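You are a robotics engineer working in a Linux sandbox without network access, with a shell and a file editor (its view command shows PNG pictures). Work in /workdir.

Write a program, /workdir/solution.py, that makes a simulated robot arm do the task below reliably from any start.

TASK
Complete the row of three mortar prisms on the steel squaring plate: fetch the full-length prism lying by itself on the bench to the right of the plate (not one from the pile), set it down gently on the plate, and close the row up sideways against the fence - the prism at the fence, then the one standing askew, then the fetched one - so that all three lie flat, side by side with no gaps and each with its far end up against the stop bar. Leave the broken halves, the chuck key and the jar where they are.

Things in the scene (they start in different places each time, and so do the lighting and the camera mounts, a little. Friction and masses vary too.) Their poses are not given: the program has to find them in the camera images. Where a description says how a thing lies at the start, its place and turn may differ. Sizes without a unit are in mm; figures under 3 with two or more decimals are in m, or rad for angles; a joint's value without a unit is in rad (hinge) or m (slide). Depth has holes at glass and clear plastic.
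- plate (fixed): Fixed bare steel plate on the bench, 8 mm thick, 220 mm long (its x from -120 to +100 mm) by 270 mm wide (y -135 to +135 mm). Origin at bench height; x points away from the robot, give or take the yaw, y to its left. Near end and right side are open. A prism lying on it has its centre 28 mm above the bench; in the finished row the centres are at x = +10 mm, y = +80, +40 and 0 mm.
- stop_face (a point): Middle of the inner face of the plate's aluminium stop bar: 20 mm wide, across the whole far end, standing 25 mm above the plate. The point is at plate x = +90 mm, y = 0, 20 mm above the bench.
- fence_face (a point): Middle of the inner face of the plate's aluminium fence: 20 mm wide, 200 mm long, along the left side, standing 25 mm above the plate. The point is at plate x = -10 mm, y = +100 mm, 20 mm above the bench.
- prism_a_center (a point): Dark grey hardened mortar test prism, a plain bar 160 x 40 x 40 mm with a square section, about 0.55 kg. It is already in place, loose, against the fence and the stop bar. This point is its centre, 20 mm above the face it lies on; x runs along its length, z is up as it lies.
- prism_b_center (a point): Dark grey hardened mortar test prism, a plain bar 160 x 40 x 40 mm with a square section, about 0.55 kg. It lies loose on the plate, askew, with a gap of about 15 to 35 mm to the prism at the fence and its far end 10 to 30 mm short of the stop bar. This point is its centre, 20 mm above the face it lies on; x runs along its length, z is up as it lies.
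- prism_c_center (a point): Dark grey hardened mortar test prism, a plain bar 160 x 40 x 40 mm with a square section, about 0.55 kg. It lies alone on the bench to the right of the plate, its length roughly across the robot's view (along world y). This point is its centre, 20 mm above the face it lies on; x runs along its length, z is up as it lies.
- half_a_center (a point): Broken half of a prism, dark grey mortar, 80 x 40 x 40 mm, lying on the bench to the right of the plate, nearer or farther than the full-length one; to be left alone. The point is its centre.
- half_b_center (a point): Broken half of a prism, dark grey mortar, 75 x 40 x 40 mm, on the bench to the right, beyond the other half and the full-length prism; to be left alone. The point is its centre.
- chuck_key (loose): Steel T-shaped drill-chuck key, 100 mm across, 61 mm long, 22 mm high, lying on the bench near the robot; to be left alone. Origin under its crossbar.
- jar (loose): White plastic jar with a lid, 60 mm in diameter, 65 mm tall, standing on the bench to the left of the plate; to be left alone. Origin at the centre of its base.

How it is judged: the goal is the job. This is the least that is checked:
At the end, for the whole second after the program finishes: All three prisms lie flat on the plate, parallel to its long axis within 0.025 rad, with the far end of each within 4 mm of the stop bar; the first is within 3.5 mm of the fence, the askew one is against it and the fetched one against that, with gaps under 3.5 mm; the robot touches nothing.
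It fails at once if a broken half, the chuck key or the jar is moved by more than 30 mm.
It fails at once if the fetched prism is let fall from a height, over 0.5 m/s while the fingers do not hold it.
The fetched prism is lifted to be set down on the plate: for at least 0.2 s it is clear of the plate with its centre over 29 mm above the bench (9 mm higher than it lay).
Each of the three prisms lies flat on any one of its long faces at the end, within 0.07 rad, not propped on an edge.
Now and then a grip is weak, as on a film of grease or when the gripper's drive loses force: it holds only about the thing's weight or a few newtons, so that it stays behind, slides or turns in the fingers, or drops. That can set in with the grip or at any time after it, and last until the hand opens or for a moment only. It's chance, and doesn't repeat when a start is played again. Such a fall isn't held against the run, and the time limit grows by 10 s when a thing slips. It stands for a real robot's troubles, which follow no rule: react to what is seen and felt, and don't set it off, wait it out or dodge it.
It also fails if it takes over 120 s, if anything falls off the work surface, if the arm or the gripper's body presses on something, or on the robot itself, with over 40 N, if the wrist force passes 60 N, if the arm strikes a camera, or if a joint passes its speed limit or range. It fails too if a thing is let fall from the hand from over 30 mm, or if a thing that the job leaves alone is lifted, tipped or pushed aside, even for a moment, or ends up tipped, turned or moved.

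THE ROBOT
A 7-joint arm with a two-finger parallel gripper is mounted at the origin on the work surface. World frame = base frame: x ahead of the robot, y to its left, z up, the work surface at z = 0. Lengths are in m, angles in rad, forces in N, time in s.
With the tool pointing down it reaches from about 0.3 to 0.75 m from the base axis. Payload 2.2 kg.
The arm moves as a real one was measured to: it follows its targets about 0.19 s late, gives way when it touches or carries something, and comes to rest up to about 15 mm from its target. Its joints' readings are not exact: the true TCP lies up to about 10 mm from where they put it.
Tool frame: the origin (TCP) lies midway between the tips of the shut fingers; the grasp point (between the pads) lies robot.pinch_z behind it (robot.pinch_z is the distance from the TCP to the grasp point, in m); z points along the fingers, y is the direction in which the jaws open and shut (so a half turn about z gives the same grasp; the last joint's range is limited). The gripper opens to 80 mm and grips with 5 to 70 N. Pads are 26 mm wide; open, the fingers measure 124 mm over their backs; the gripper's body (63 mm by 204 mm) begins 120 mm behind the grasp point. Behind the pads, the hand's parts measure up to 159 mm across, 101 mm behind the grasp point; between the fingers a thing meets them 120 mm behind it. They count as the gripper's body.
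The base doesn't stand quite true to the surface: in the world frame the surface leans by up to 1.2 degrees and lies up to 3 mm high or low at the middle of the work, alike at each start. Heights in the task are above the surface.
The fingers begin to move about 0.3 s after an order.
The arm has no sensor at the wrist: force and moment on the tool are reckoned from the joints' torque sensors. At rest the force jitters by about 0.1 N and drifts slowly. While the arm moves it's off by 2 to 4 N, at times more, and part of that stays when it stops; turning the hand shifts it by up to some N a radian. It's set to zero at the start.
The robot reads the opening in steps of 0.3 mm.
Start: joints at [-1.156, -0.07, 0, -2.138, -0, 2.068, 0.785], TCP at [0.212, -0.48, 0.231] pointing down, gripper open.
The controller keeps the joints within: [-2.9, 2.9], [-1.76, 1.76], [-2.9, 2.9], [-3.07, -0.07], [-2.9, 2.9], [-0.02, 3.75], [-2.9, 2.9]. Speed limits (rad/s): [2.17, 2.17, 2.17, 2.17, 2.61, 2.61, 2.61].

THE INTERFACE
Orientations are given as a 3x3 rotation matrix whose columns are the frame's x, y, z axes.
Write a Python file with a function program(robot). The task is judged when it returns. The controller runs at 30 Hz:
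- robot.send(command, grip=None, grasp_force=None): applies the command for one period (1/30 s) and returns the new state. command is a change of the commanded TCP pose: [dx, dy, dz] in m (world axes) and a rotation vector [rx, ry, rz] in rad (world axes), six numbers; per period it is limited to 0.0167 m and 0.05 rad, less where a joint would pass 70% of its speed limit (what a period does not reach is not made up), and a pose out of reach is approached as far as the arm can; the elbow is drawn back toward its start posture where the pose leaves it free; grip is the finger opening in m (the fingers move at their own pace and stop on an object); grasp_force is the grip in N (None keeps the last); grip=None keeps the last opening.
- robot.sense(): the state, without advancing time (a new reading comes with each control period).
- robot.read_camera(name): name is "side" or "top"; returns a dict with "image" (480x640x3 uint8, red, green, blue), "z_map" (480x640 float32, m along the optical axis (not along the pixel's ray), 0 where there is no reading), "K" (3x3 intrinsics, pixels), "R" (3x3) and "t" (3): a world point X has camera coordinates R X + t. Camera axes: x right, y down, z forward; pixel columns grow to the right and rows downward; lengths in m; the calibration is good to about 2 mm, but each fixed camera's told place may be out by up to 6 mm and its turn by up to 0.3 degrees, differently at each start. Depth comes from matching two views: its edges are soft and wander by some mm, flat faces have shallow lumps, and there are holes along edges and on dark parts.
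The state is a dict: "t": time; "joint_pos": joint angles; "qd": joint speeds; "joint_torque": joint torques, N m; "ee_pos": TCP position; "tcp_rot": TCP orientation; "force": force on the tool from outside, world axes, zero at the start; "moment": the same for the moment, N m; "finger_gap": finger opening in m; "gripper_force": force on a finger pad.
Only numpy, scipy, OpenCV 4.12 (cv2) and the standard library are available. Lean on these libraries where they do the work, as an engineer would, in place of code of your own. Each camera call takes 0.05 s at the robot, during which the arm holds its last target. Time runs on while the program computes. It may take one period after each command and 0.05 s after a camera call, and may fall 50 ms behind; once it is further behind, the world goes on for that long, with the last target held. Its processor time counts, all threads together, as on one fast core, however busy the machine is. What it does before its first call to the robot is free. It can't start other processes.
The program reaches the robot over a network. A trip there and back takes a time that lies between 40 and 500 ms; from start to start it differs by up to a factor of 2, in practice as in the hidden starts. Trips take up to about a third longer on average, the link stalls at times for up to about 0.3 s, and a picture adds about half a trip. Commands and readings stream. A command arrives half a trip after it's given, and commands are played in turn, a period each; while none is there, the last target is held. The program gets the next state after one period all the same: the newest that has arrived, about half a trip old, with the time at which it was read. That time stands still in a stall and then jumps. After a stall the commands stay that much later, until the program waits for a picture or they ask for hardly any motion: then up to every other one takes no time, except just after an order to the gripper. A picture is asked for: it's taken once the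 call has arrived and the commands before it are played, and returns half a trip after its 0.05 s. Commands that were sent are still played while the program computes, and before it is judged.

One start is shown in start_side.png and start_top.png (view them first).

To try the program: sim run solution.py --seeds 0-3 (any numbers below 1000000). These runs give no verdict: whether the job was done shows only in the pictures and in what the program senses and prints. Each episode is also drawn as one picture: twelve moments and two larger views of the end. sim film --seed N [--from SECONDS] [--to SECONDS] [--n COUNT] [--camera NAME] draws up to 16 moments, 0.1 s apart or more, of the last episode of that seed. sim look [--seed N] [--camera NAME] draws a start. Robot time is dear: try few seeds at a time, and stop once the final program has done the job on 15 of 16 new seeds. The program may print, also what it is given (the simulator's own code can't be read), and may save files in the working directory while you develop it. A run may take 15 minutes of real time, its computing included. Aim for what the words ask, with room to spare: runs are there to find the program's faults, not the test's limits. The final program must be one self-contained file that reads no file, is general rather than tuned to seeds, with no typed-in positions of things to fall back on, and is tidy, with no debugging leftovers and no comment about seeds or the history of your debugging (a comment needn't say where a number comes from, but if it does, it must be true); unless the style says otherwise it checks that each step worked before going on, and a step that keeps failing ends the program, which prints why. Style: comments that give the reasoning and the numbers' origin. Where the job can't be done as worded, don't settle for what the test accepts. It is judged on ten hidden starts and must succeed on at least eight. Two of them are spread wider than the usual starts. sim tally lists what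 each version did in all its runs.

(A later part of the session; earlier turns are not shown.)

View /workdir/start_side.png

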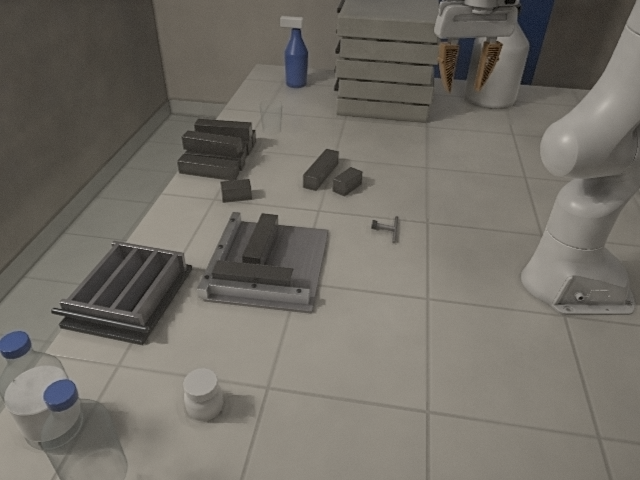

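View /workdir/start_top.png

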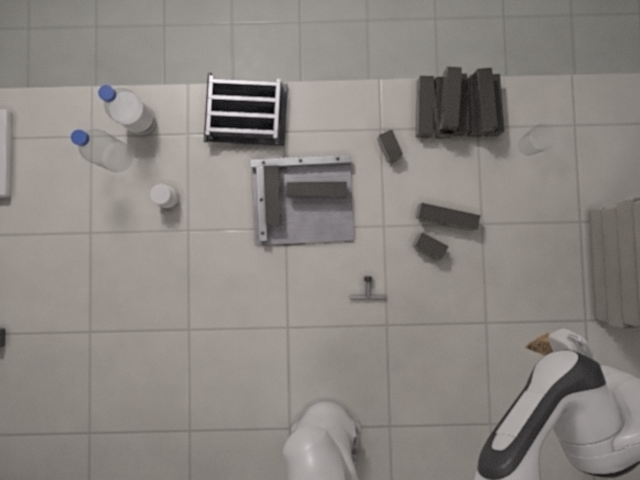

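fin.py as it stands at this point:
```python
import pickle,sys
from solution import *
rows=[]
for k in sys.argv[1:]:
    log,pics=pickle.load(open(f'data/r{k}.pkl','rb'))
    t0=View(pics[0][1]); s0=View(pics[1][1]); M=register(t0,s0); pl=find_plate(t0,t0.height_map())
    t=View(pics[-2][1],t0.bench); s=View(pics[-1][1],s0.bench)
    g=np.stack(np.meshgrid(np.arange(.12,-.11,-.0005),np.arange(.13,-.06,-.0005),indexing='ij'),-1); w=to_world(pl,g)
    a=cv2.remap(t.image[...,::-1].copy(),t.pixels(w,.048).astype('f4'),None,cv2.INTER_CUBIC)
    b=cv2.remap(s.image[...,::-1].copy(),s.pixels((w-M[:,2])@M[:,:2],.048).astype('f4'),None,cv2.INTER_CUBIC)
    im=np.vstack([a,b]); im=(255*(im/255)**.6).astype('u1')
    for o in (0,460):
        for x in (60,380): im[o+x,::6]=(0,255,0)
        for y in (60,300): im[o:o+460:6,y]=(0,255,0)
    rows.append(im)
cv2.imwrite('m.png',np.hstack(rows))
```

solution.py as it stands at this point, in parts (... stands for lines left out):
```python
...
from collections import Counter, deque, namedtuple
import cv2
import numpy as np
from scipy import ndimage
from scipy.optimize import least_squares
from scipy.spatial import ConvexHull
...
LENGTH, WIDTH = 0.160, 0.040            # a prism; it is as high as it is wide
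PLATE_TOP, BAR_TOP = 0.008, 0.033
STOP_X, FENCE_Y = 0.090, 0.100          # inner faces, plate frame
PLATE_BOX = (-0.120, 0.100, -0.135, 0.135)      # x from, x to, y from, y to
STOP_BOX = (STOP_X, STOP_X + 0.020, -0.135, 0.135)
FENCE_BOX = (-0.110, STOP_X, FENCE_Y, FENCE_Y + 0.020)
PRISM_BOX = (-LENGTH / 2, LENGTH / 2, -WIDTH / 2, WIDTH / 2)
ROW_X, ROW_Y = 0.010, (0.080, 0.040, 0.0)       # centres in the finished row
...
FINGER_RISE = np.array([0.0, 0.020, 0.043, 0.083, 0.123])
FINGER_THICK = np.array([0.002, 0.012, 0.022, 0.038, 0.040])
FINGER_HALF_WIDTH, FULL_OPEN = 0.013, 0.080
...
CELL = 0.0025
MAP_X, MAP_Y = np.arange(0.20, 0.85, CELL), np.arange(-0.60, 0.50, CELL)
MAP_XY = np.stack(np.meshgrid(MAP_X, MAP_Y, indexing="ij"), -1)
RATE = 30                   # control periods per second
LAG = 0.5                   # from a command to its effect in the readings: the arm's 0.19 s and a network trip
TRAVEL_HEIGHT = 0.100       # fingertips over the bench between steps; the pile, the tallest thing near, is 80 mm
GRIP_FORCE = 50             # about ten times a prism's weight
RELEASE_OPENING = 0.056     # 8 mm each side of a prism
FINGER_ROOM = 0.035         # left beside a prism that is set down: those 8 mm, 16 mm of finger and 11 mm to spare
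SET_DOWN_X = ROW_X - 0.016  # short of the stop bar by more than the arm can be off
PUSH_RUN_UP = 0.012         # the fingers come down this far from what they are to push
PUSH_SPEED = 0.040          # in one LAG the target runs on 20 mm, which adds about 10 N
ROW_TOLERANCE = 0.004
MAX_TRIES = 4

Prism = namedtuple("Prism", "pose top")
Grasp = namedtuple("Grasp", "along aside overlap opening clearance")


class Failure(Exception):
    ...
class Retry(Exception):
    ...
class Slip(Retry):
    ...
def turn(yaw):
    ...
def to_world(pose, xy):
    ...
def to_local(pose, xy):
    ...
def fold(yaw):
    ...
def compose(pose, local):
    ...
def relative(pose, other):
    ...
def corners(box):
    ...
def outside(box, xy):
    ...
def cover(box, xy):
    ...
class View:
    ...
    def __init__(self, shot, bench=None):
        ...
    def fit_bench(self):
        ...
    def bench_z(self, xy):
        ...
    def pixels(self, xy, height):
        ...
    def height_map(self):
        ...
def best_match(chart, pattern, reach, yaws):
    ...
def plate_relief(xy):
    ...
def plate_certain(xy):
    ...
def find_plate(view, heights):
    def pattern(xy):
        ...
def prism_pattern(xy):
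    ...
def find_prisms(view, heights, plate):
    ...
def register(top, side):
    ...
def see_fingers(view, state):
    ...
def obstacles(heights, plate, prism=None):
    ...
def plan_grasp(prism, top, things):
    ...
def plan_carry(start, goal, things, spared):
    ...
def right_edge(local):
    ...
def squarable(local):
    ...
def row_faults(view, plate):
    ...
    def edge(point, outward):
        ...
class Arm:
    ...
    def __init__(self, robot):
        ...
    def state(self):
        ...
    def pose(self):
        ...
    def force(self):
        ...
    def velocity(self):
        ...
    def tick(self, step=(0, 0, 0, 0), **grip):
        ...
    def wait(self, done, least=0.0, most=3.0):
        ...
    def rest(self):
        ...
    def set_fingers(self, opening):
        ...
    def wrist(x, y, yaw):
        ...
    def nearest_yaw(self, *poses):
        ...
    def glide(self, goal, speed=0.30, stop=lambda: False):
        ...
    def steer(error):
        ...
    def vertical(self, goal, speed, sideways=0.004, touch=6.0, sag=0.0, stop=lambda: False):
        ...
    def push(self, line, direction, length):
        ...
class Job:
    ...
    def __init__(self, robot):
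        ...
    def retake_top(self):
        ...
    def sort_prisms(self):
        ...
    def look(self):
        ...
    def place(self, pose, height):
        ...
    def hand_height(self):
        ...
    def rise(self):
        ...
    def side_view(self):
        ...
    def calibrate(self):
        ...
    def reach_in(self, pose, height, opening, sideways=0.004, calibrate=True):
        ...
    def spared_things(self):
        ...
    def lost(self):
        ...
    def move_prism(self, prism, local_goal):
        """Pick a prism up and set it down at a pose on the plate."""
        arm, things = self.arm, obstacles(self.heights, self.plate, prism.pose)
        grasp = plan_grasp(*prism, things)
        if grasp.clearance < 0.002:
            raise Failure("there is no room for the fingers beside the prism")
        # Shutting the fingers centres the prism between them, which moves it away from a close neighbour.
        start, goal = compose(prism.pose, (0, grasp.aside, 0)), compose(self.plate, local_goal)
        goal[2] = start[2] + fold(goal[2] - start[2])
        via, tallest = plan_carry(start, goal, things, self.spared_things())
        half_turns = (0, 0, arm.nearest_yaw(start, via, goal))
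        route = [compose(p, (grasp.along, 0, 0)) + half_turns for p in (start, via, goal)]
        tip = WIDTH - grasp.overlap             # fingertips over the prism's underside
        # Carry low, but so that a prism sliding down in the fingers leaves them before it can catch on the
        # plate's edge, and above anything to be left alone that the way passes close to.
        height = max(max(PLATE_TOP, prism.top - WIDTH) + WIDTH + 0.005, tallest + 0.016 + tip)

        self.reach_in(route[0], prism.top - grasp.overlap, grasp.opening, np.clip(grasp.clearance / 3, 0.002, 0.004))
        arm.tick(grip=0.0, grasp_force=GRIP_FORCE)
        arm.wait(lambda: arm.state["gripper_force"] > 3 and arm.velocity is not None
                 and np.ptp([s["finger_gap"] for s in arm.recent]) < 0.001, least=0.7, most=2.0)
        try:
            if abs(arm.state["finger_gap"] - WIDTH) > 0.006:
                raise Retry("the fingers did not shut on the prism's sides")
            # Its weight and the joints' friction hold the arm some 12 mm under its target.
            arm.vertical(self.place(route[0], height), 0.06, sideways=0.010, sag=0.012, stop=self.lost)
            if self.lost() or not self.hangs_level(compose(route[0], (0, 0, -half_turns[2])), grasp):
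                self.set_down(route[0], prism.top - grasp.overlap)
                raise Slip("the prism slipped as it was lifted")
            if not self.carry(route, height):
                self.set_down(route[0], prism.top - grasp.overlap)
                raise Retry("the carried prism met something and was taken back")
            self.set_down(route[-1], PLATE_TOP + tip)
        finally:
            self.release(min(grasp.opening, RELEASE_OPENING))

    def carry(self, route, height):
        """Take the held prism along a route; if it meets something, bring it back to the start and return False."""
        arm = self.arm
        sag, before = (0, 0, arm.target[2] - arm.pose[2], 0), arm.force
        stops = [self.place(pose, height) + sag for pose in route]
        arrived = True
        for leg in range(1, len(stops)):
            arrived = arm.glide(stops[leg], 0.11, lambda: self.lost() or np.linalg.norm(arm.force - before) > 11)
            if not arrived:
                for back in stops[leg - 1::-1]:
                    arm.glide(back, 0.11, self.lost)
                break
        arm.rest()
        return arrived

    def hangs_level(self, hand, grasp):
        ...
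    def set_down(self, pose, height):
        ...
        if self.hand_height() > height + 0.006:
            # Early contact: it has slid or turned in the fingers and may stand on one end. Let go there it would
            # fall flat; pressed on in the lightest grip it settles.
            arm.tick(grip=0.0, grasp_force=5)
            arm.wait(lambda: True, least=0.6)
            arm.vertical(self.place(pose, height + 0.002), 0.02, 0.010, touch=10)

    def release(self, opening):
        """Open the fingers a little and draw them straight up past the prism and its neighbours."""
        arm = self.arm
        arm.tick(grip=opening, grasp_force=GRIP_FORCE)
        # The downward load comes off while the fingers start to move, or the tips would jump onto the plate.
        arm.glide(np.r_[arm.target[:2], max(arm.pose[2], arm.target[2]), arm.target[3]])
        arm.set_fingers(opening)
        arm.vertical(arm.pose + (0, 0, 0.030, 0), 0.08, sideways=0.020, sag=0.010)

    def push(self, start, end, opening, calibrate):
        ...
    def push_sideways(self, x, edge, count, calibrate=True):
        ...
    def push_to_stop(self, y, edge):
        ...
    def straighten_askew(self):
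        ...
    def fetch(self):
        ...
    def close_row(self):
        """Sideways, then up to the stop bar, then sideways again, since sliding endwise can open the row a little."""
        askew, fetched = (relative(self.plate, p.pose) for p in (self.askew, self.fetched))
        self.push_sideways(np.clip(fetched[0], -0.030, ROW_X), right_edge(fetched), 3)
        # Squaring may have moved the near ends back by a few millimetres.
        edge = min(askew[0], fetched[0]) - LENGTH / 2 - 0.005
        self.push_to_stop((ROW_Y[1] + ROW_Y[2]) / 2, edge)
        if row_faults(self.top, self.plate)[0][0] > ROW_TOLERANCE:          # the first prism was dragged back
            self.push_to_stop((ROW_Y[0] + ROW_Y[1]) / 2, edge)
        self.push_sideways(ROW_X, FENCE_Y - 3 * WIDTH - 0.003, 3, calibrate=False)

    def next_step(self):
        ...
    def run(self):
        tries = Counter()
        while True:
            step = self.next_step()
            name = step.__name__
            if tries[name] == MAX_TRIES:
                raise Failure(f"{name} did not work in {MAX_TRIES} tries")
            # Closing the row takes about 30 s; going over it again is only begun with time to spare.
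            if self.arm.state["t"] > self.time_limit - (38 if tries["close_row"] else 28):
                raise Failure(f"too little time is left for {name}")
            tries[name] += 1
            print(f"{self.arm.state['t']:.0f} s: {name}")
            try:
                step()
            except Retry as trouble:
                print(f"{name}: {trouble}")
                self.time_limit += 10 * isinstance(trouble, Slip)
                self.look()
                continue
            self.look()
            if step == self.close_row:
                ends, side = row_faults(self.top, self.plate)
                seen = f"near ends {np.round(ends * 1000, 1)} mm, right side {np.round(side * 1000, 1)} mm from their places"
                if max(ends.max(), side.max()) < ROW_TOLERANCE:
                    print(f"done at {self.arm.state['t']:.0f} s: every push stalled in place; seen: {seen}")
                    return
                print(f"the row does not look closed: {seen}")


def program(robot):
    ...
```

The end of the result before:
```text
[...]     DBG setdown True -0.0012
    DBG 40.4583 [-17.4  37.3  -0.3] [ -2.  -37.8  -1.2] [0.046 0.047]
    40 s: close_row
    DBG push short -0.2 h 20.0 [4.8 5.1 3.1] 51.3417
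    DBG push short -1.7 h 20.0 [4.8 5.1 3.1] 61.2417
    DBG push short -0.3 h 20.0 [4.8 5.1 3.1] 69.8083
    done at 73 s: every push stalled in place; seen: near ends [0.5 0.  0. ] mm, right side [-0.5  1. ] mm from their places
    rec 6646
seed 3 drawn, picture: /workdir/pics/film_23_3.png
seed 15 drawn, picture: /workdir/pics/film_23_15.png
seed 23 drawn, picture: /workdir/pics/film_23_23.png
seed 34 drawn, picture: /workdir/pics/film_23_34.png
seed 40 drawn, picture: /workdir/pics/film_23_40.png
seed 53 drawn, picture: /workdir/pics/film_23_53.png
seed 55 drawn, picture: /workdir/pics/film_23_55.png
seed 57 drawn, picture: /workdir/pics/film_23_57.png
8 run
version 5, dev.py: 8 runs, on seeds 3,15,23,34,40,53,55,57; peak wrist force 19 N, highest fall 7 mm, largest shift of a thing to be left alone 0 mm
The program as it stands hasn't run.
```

```bash
cd /workdir; python3 fin.py 30023 9755 2943 10825 13928; cp m.png m0.png; python3 fin.py 23264 9667 6646; sim film --seed 15 --from 28 --to 34 --n 12
```

View /workdir/m0.png

View /workdir/m.png

```text
picture: /workdir/pics/part_0_15.png
```

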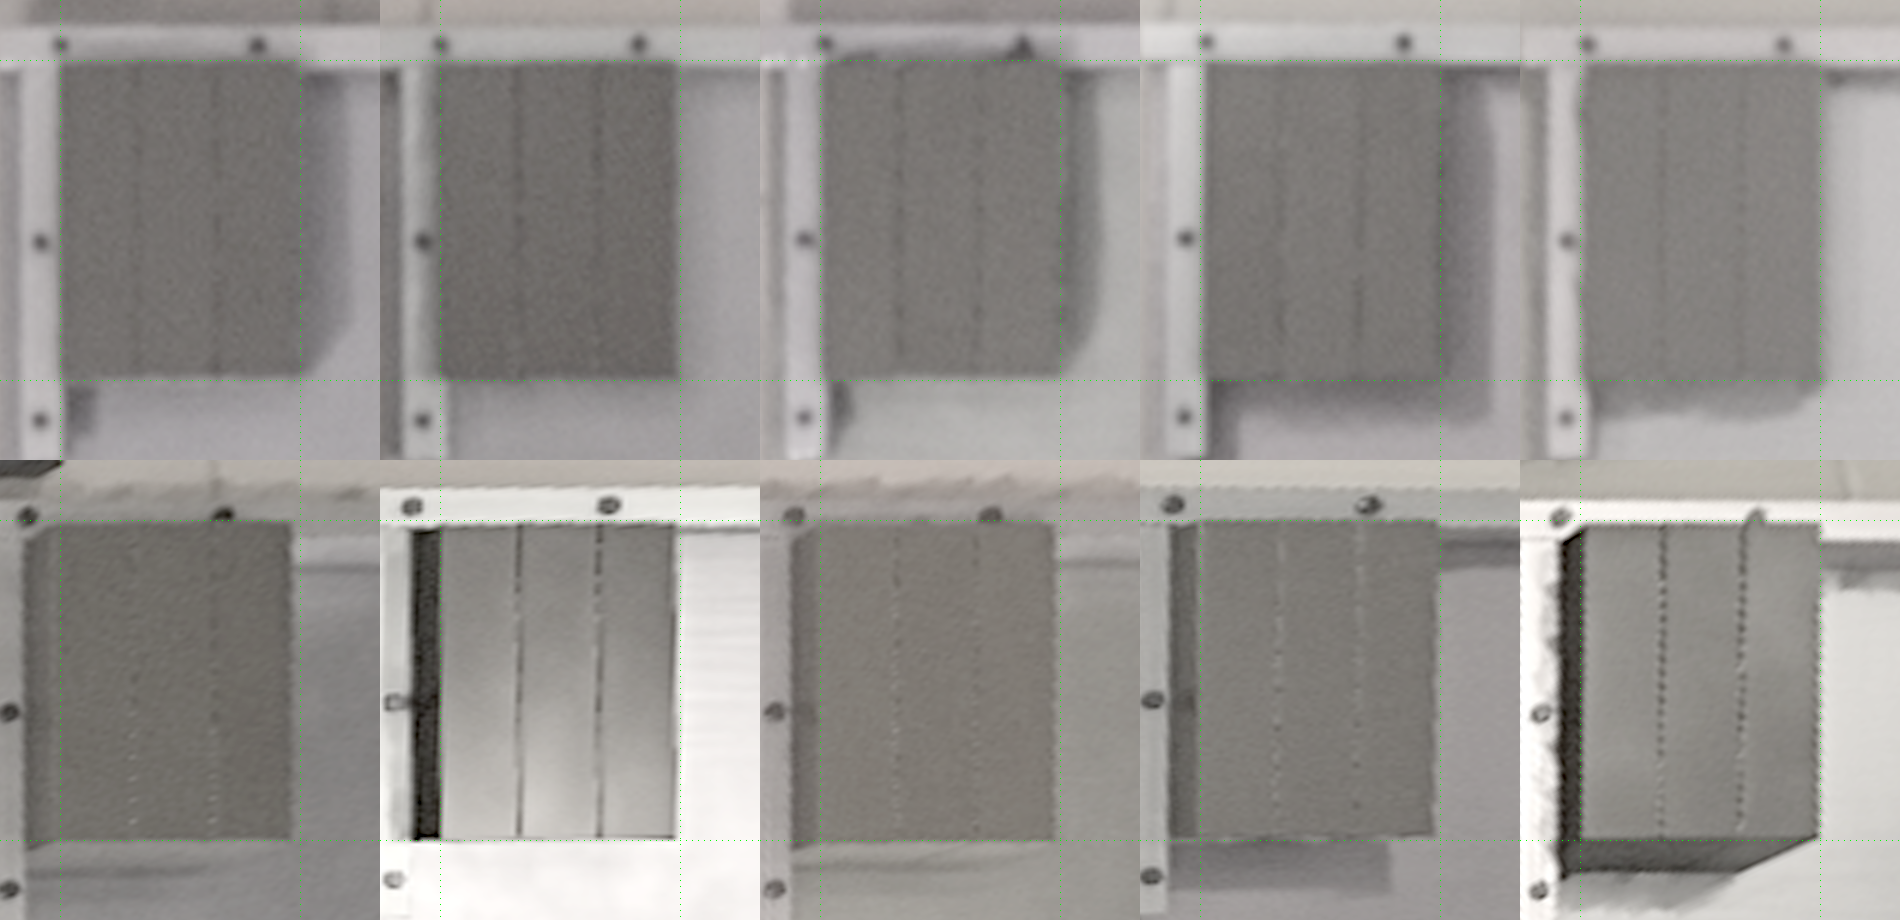

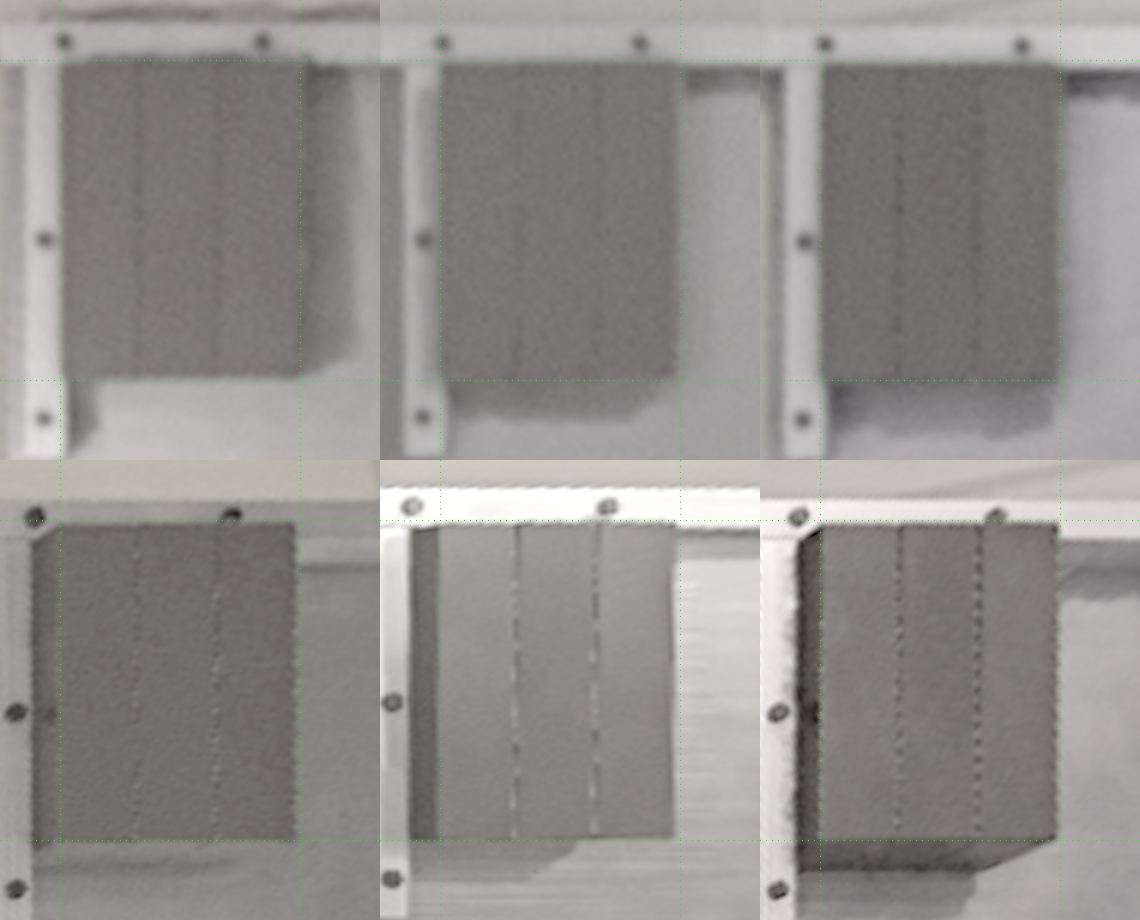

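```bash
cd /workdir; python3 - <<'E'
s=open('solution.py').read()
def rep(a,b):
    global s
    assert s.count(a)==1,(s.count(a),a); s=s.replace(a,b)
rep("ROW_TOLERANCE = 0.004\n","EDGE_NOISE = 0.004          # an edge in the top camera's depth was seen to wander this far\n")
rep("[0][0] > ROW_TOLERANCE:          #","[0][0] > EDGE_NOISE:     #")
rep("                if max(ends.max(), side.max()) < ROW_TOLERANCE:","                # The stalled pushes are the fine proof; the picture only has to show that nothing is clearly amiss.\n                if max(ends.max(), side.max()) < EDGE_NOISE + 0.002:")
rep("            self.release(min(grasp.opening, RELEASE_OPENING))","            self.release()")
rep("def release(self, opening):","def release(self):")
rep("        arm = self.arm\n        arm.tick(grip=opening,","        arm = self.arm\n        opening = np.clip(arm.state[\"finger_gap\"] + 0.010, RELEASE_OPENING, FULL_OPEN)\n        arm.tick(grip=opening,")
open('solution.py','w').write(s)
E
cat > inj.py <<'E'

_carry=Job.carry
def carry(self,route,height):
    arm=self.arm; tick=arm.tick; k=int(abs(self.side_to_top[0,0]*0+self.top.t[0])*1e6)
    if getattr(self,'did',0): return _carry(self,route,height)
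    self.did=1; st={'n':None}
    yl={136:-.165,21297:-.115,19137:None}[k]
    cnt=[0]
    def t(step=(0,0,0,0),**g):
        cnt[0]+=1
        y=to_local(self.plate,arm.pose[:2])[1]
        if st['n'] is None and (cnt[0]>22 if yl is None else y>yl-.04): st['n']=0; g=dict(grip=.046); print('INJECT',arm.state['t'])
        elif st['n'] is not None:
            st['n']+=1
            if st['n']==8: g=dict(grip=0.)
        tick(step,**g)
    arm.tick=t
    return _carry(self,route,height)
Job.carry=carry
E
cat solution.py inj.py devtail.py > dev.py; sim run dev.py --seeds 0,1,10 | sed 's/np.float64//g'; sim tally | tail -2
```

View /workdir/pics/part_0_15.png

```text
seed 0: ran (68.68 s, 0.91 s of it while the program computed)
  peaks (forces smoothed over 0.04 s; joint_speed as a share of its limit): {'wrist_N': 19.03, 'joint_speed': 0.59}
  printed:
    DBG 0.0 [-8.8 25.  -6.9] [  36.7 -295.7  -73.3] [0.048 0.041]
    0 s: fetch
    DBG hang 75 -0.0024 Grasp(along=(6.938893903907228e-18), aside=(0.0), overlap=0.028, opening=(0.076), clearance=(0.018)) 0.052109692842976174
    INJECT 11.475
    fetch: the prism slipped from the fingers
    DBG 16.8083 [-9.2 25.1 -7.1] [ -54.4 -111.3  -38.7] [0.048 0.047]
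    17 s: fetch
    DBG hang 100 -0.0004 Grasp(along=(6.938893903907228e-18), aside=(0.0), overlap=0.028, opening=(0.076), clearance=(0.018)) 0.0523546696866114
    DBG setdown True 0.0003
    DBG 36.0333 [-9.8 25.3 -7. ] [  0.8 -57.5  -1.2] [0.048 0.048]
    36 s: close_row
    DBG push short -2.5 h 20.0 [ 0.5 -2.2 -2. ] 45.9083
    DBG push short -2.2 h 20.0 [ 0.5 -2.2 -2. ] 55.4417
    DBG push short -2.7 h 20.0 [ 0.5 -2.2 -2. ] 63.575
    done at 66 s: every push stalled in place; seen: near ends [-2. -2. -1.] mm, right side [0.  0.5] mm from their places
    rec 136
seed 1: ran (74.43 s, 0.92 s of it while the program computed)
  peaks (forces smoothed over 0.04 s; joint_speed as a share of its limit): {'wrist_N': 18.41, 'joint_speed': 0.64}
  printed:
    DBG 0.0 [-19.8   0.2   1.8] [-159.7 -294.1  -82.9] [0.048 0.039]
    0 s: fetch
    DBG hang 68 -0.0003 Grasp(along=(6.938893903907228e-18), aside=(0.0), overlap=0.028, opening=(0.076), clearance=(0.018)) 0.0527031409301259
    INJECT 13.1333
    fetch: the prism slipped from the fingers
    DBG 18.9667 [-20.2   0.3   1.8] [-61.9 -89.3   5.7] [0.048 0.048]
    19 s: fetch
    DBG hang 85 -0.0012 Grasp(along=(6.938893903907228e-18), aside=(0.0), overlap=0.028, opening=(0.076), clearance=(0.018)) 0.05295519205622021
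    DBG setdown True -0.0004
    DBG 38.7583 [-19.8   0.2   1.7] [ -3.1 -76.7   0.7] [0.048 0.047]
    39 s: close_row
    DBG push short 1.0 h 20.0 [ 8.2 -9.4  4.9] 50.2417
    DBG push short -4.4 h 20.0 [ 8.2 -9.4  4.9] 60.1333
    DBG push short 0.4 h 20.0 [ 8.2 -9.4  4.9] 68.675
    done at 72 s: every push stalled in place; seen: near ends [1.5 2.5 0. ] mm, right side [-2.5  0.5] mm from their places
    rec 21297
seed 10: ran (94.99 s, 1.14 s of it while the program computed)
  peaks (forces smoothed over 0.04 s; joint_speed as a share of its limit): {'wrist_N': 17.49, 'joint_speed': 0.64}
  printed:
    DBG 0.0 [-34.9 -40.  -66.2] [-115.8 -315.5  -79.2] [0.049 0.04 ]
    0 s: straighten_askew
    DBG hang 128 0.0011 Grasp(along=(6.938893903907228e-18), aside=(0.0), overlap=0.028, opening=(0.076), clearance=(0.018)) 0.05316036781491458
    INJECT 12.5833
    straighten_askew: the prism slipped from the fingers
    DBG 18.6833 [-71.9 -46.    3.1] [-115.4 -314.5  -78.3] [0.047 0.04 ]
    19 s: straighten_askew
    DBG hang 100 -0.0008 Grasp(along=(6.938893903907228e-18), aside=(0.0), overlap=0.028, opening=(0.076), clearance=(0.018)) 0.05277702047800344
    DBG setdown True -0.001
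    DBG 39.1 [-8.2  2.8 -2. ] [-116.1 -314.   -79. ] [0.048 0.04 ]
    39 s: fetch
    DBG hang 86 -0.0037 Grasp(along=(6.938893903907228e-18), aside=(0.0), overlap=0.028, opening=(0.076), clearance=(0.018)) 0.05213862136776652
    DBG setdown True 0.0012
    DBG 60.1417 [-7.7  3.3 -2.4] [  1.2 -72.9  -2.1] [0.048 0.048]
    60 s: close_row
    DBG push short -0.8 h 20.0 [ 4.9 -0.1  2.3] 71.575
    DBG push short -3.3 h 20.0 [ 4.9 -0.1  2.3] 80.9417
    DBG push short -0.9 h 20.0 [ 4.9 -0.1  2.3] 89.4417
    done at 92 s: every push stalled in place; seen: near ends [-0.5  1.  -1.5] mm, right side [-2.  2.] mm from their places
    rec 19137
seed 0 drawn, picture: /workdir/pics/film_26_0.png
seed 1 drawn, picture: /workdir/pics/film_26_1.png
seed 10 drawn, picture: /workdir/pics/film_26_10.png
3 run
version 6, dev.py: 3 runs, on seeds 0-1,10; peak wrist force 19 N, highest fall 28 mm, largest shift of a thing to be left alone 0 mm
The program as it stands hasn't run.
```

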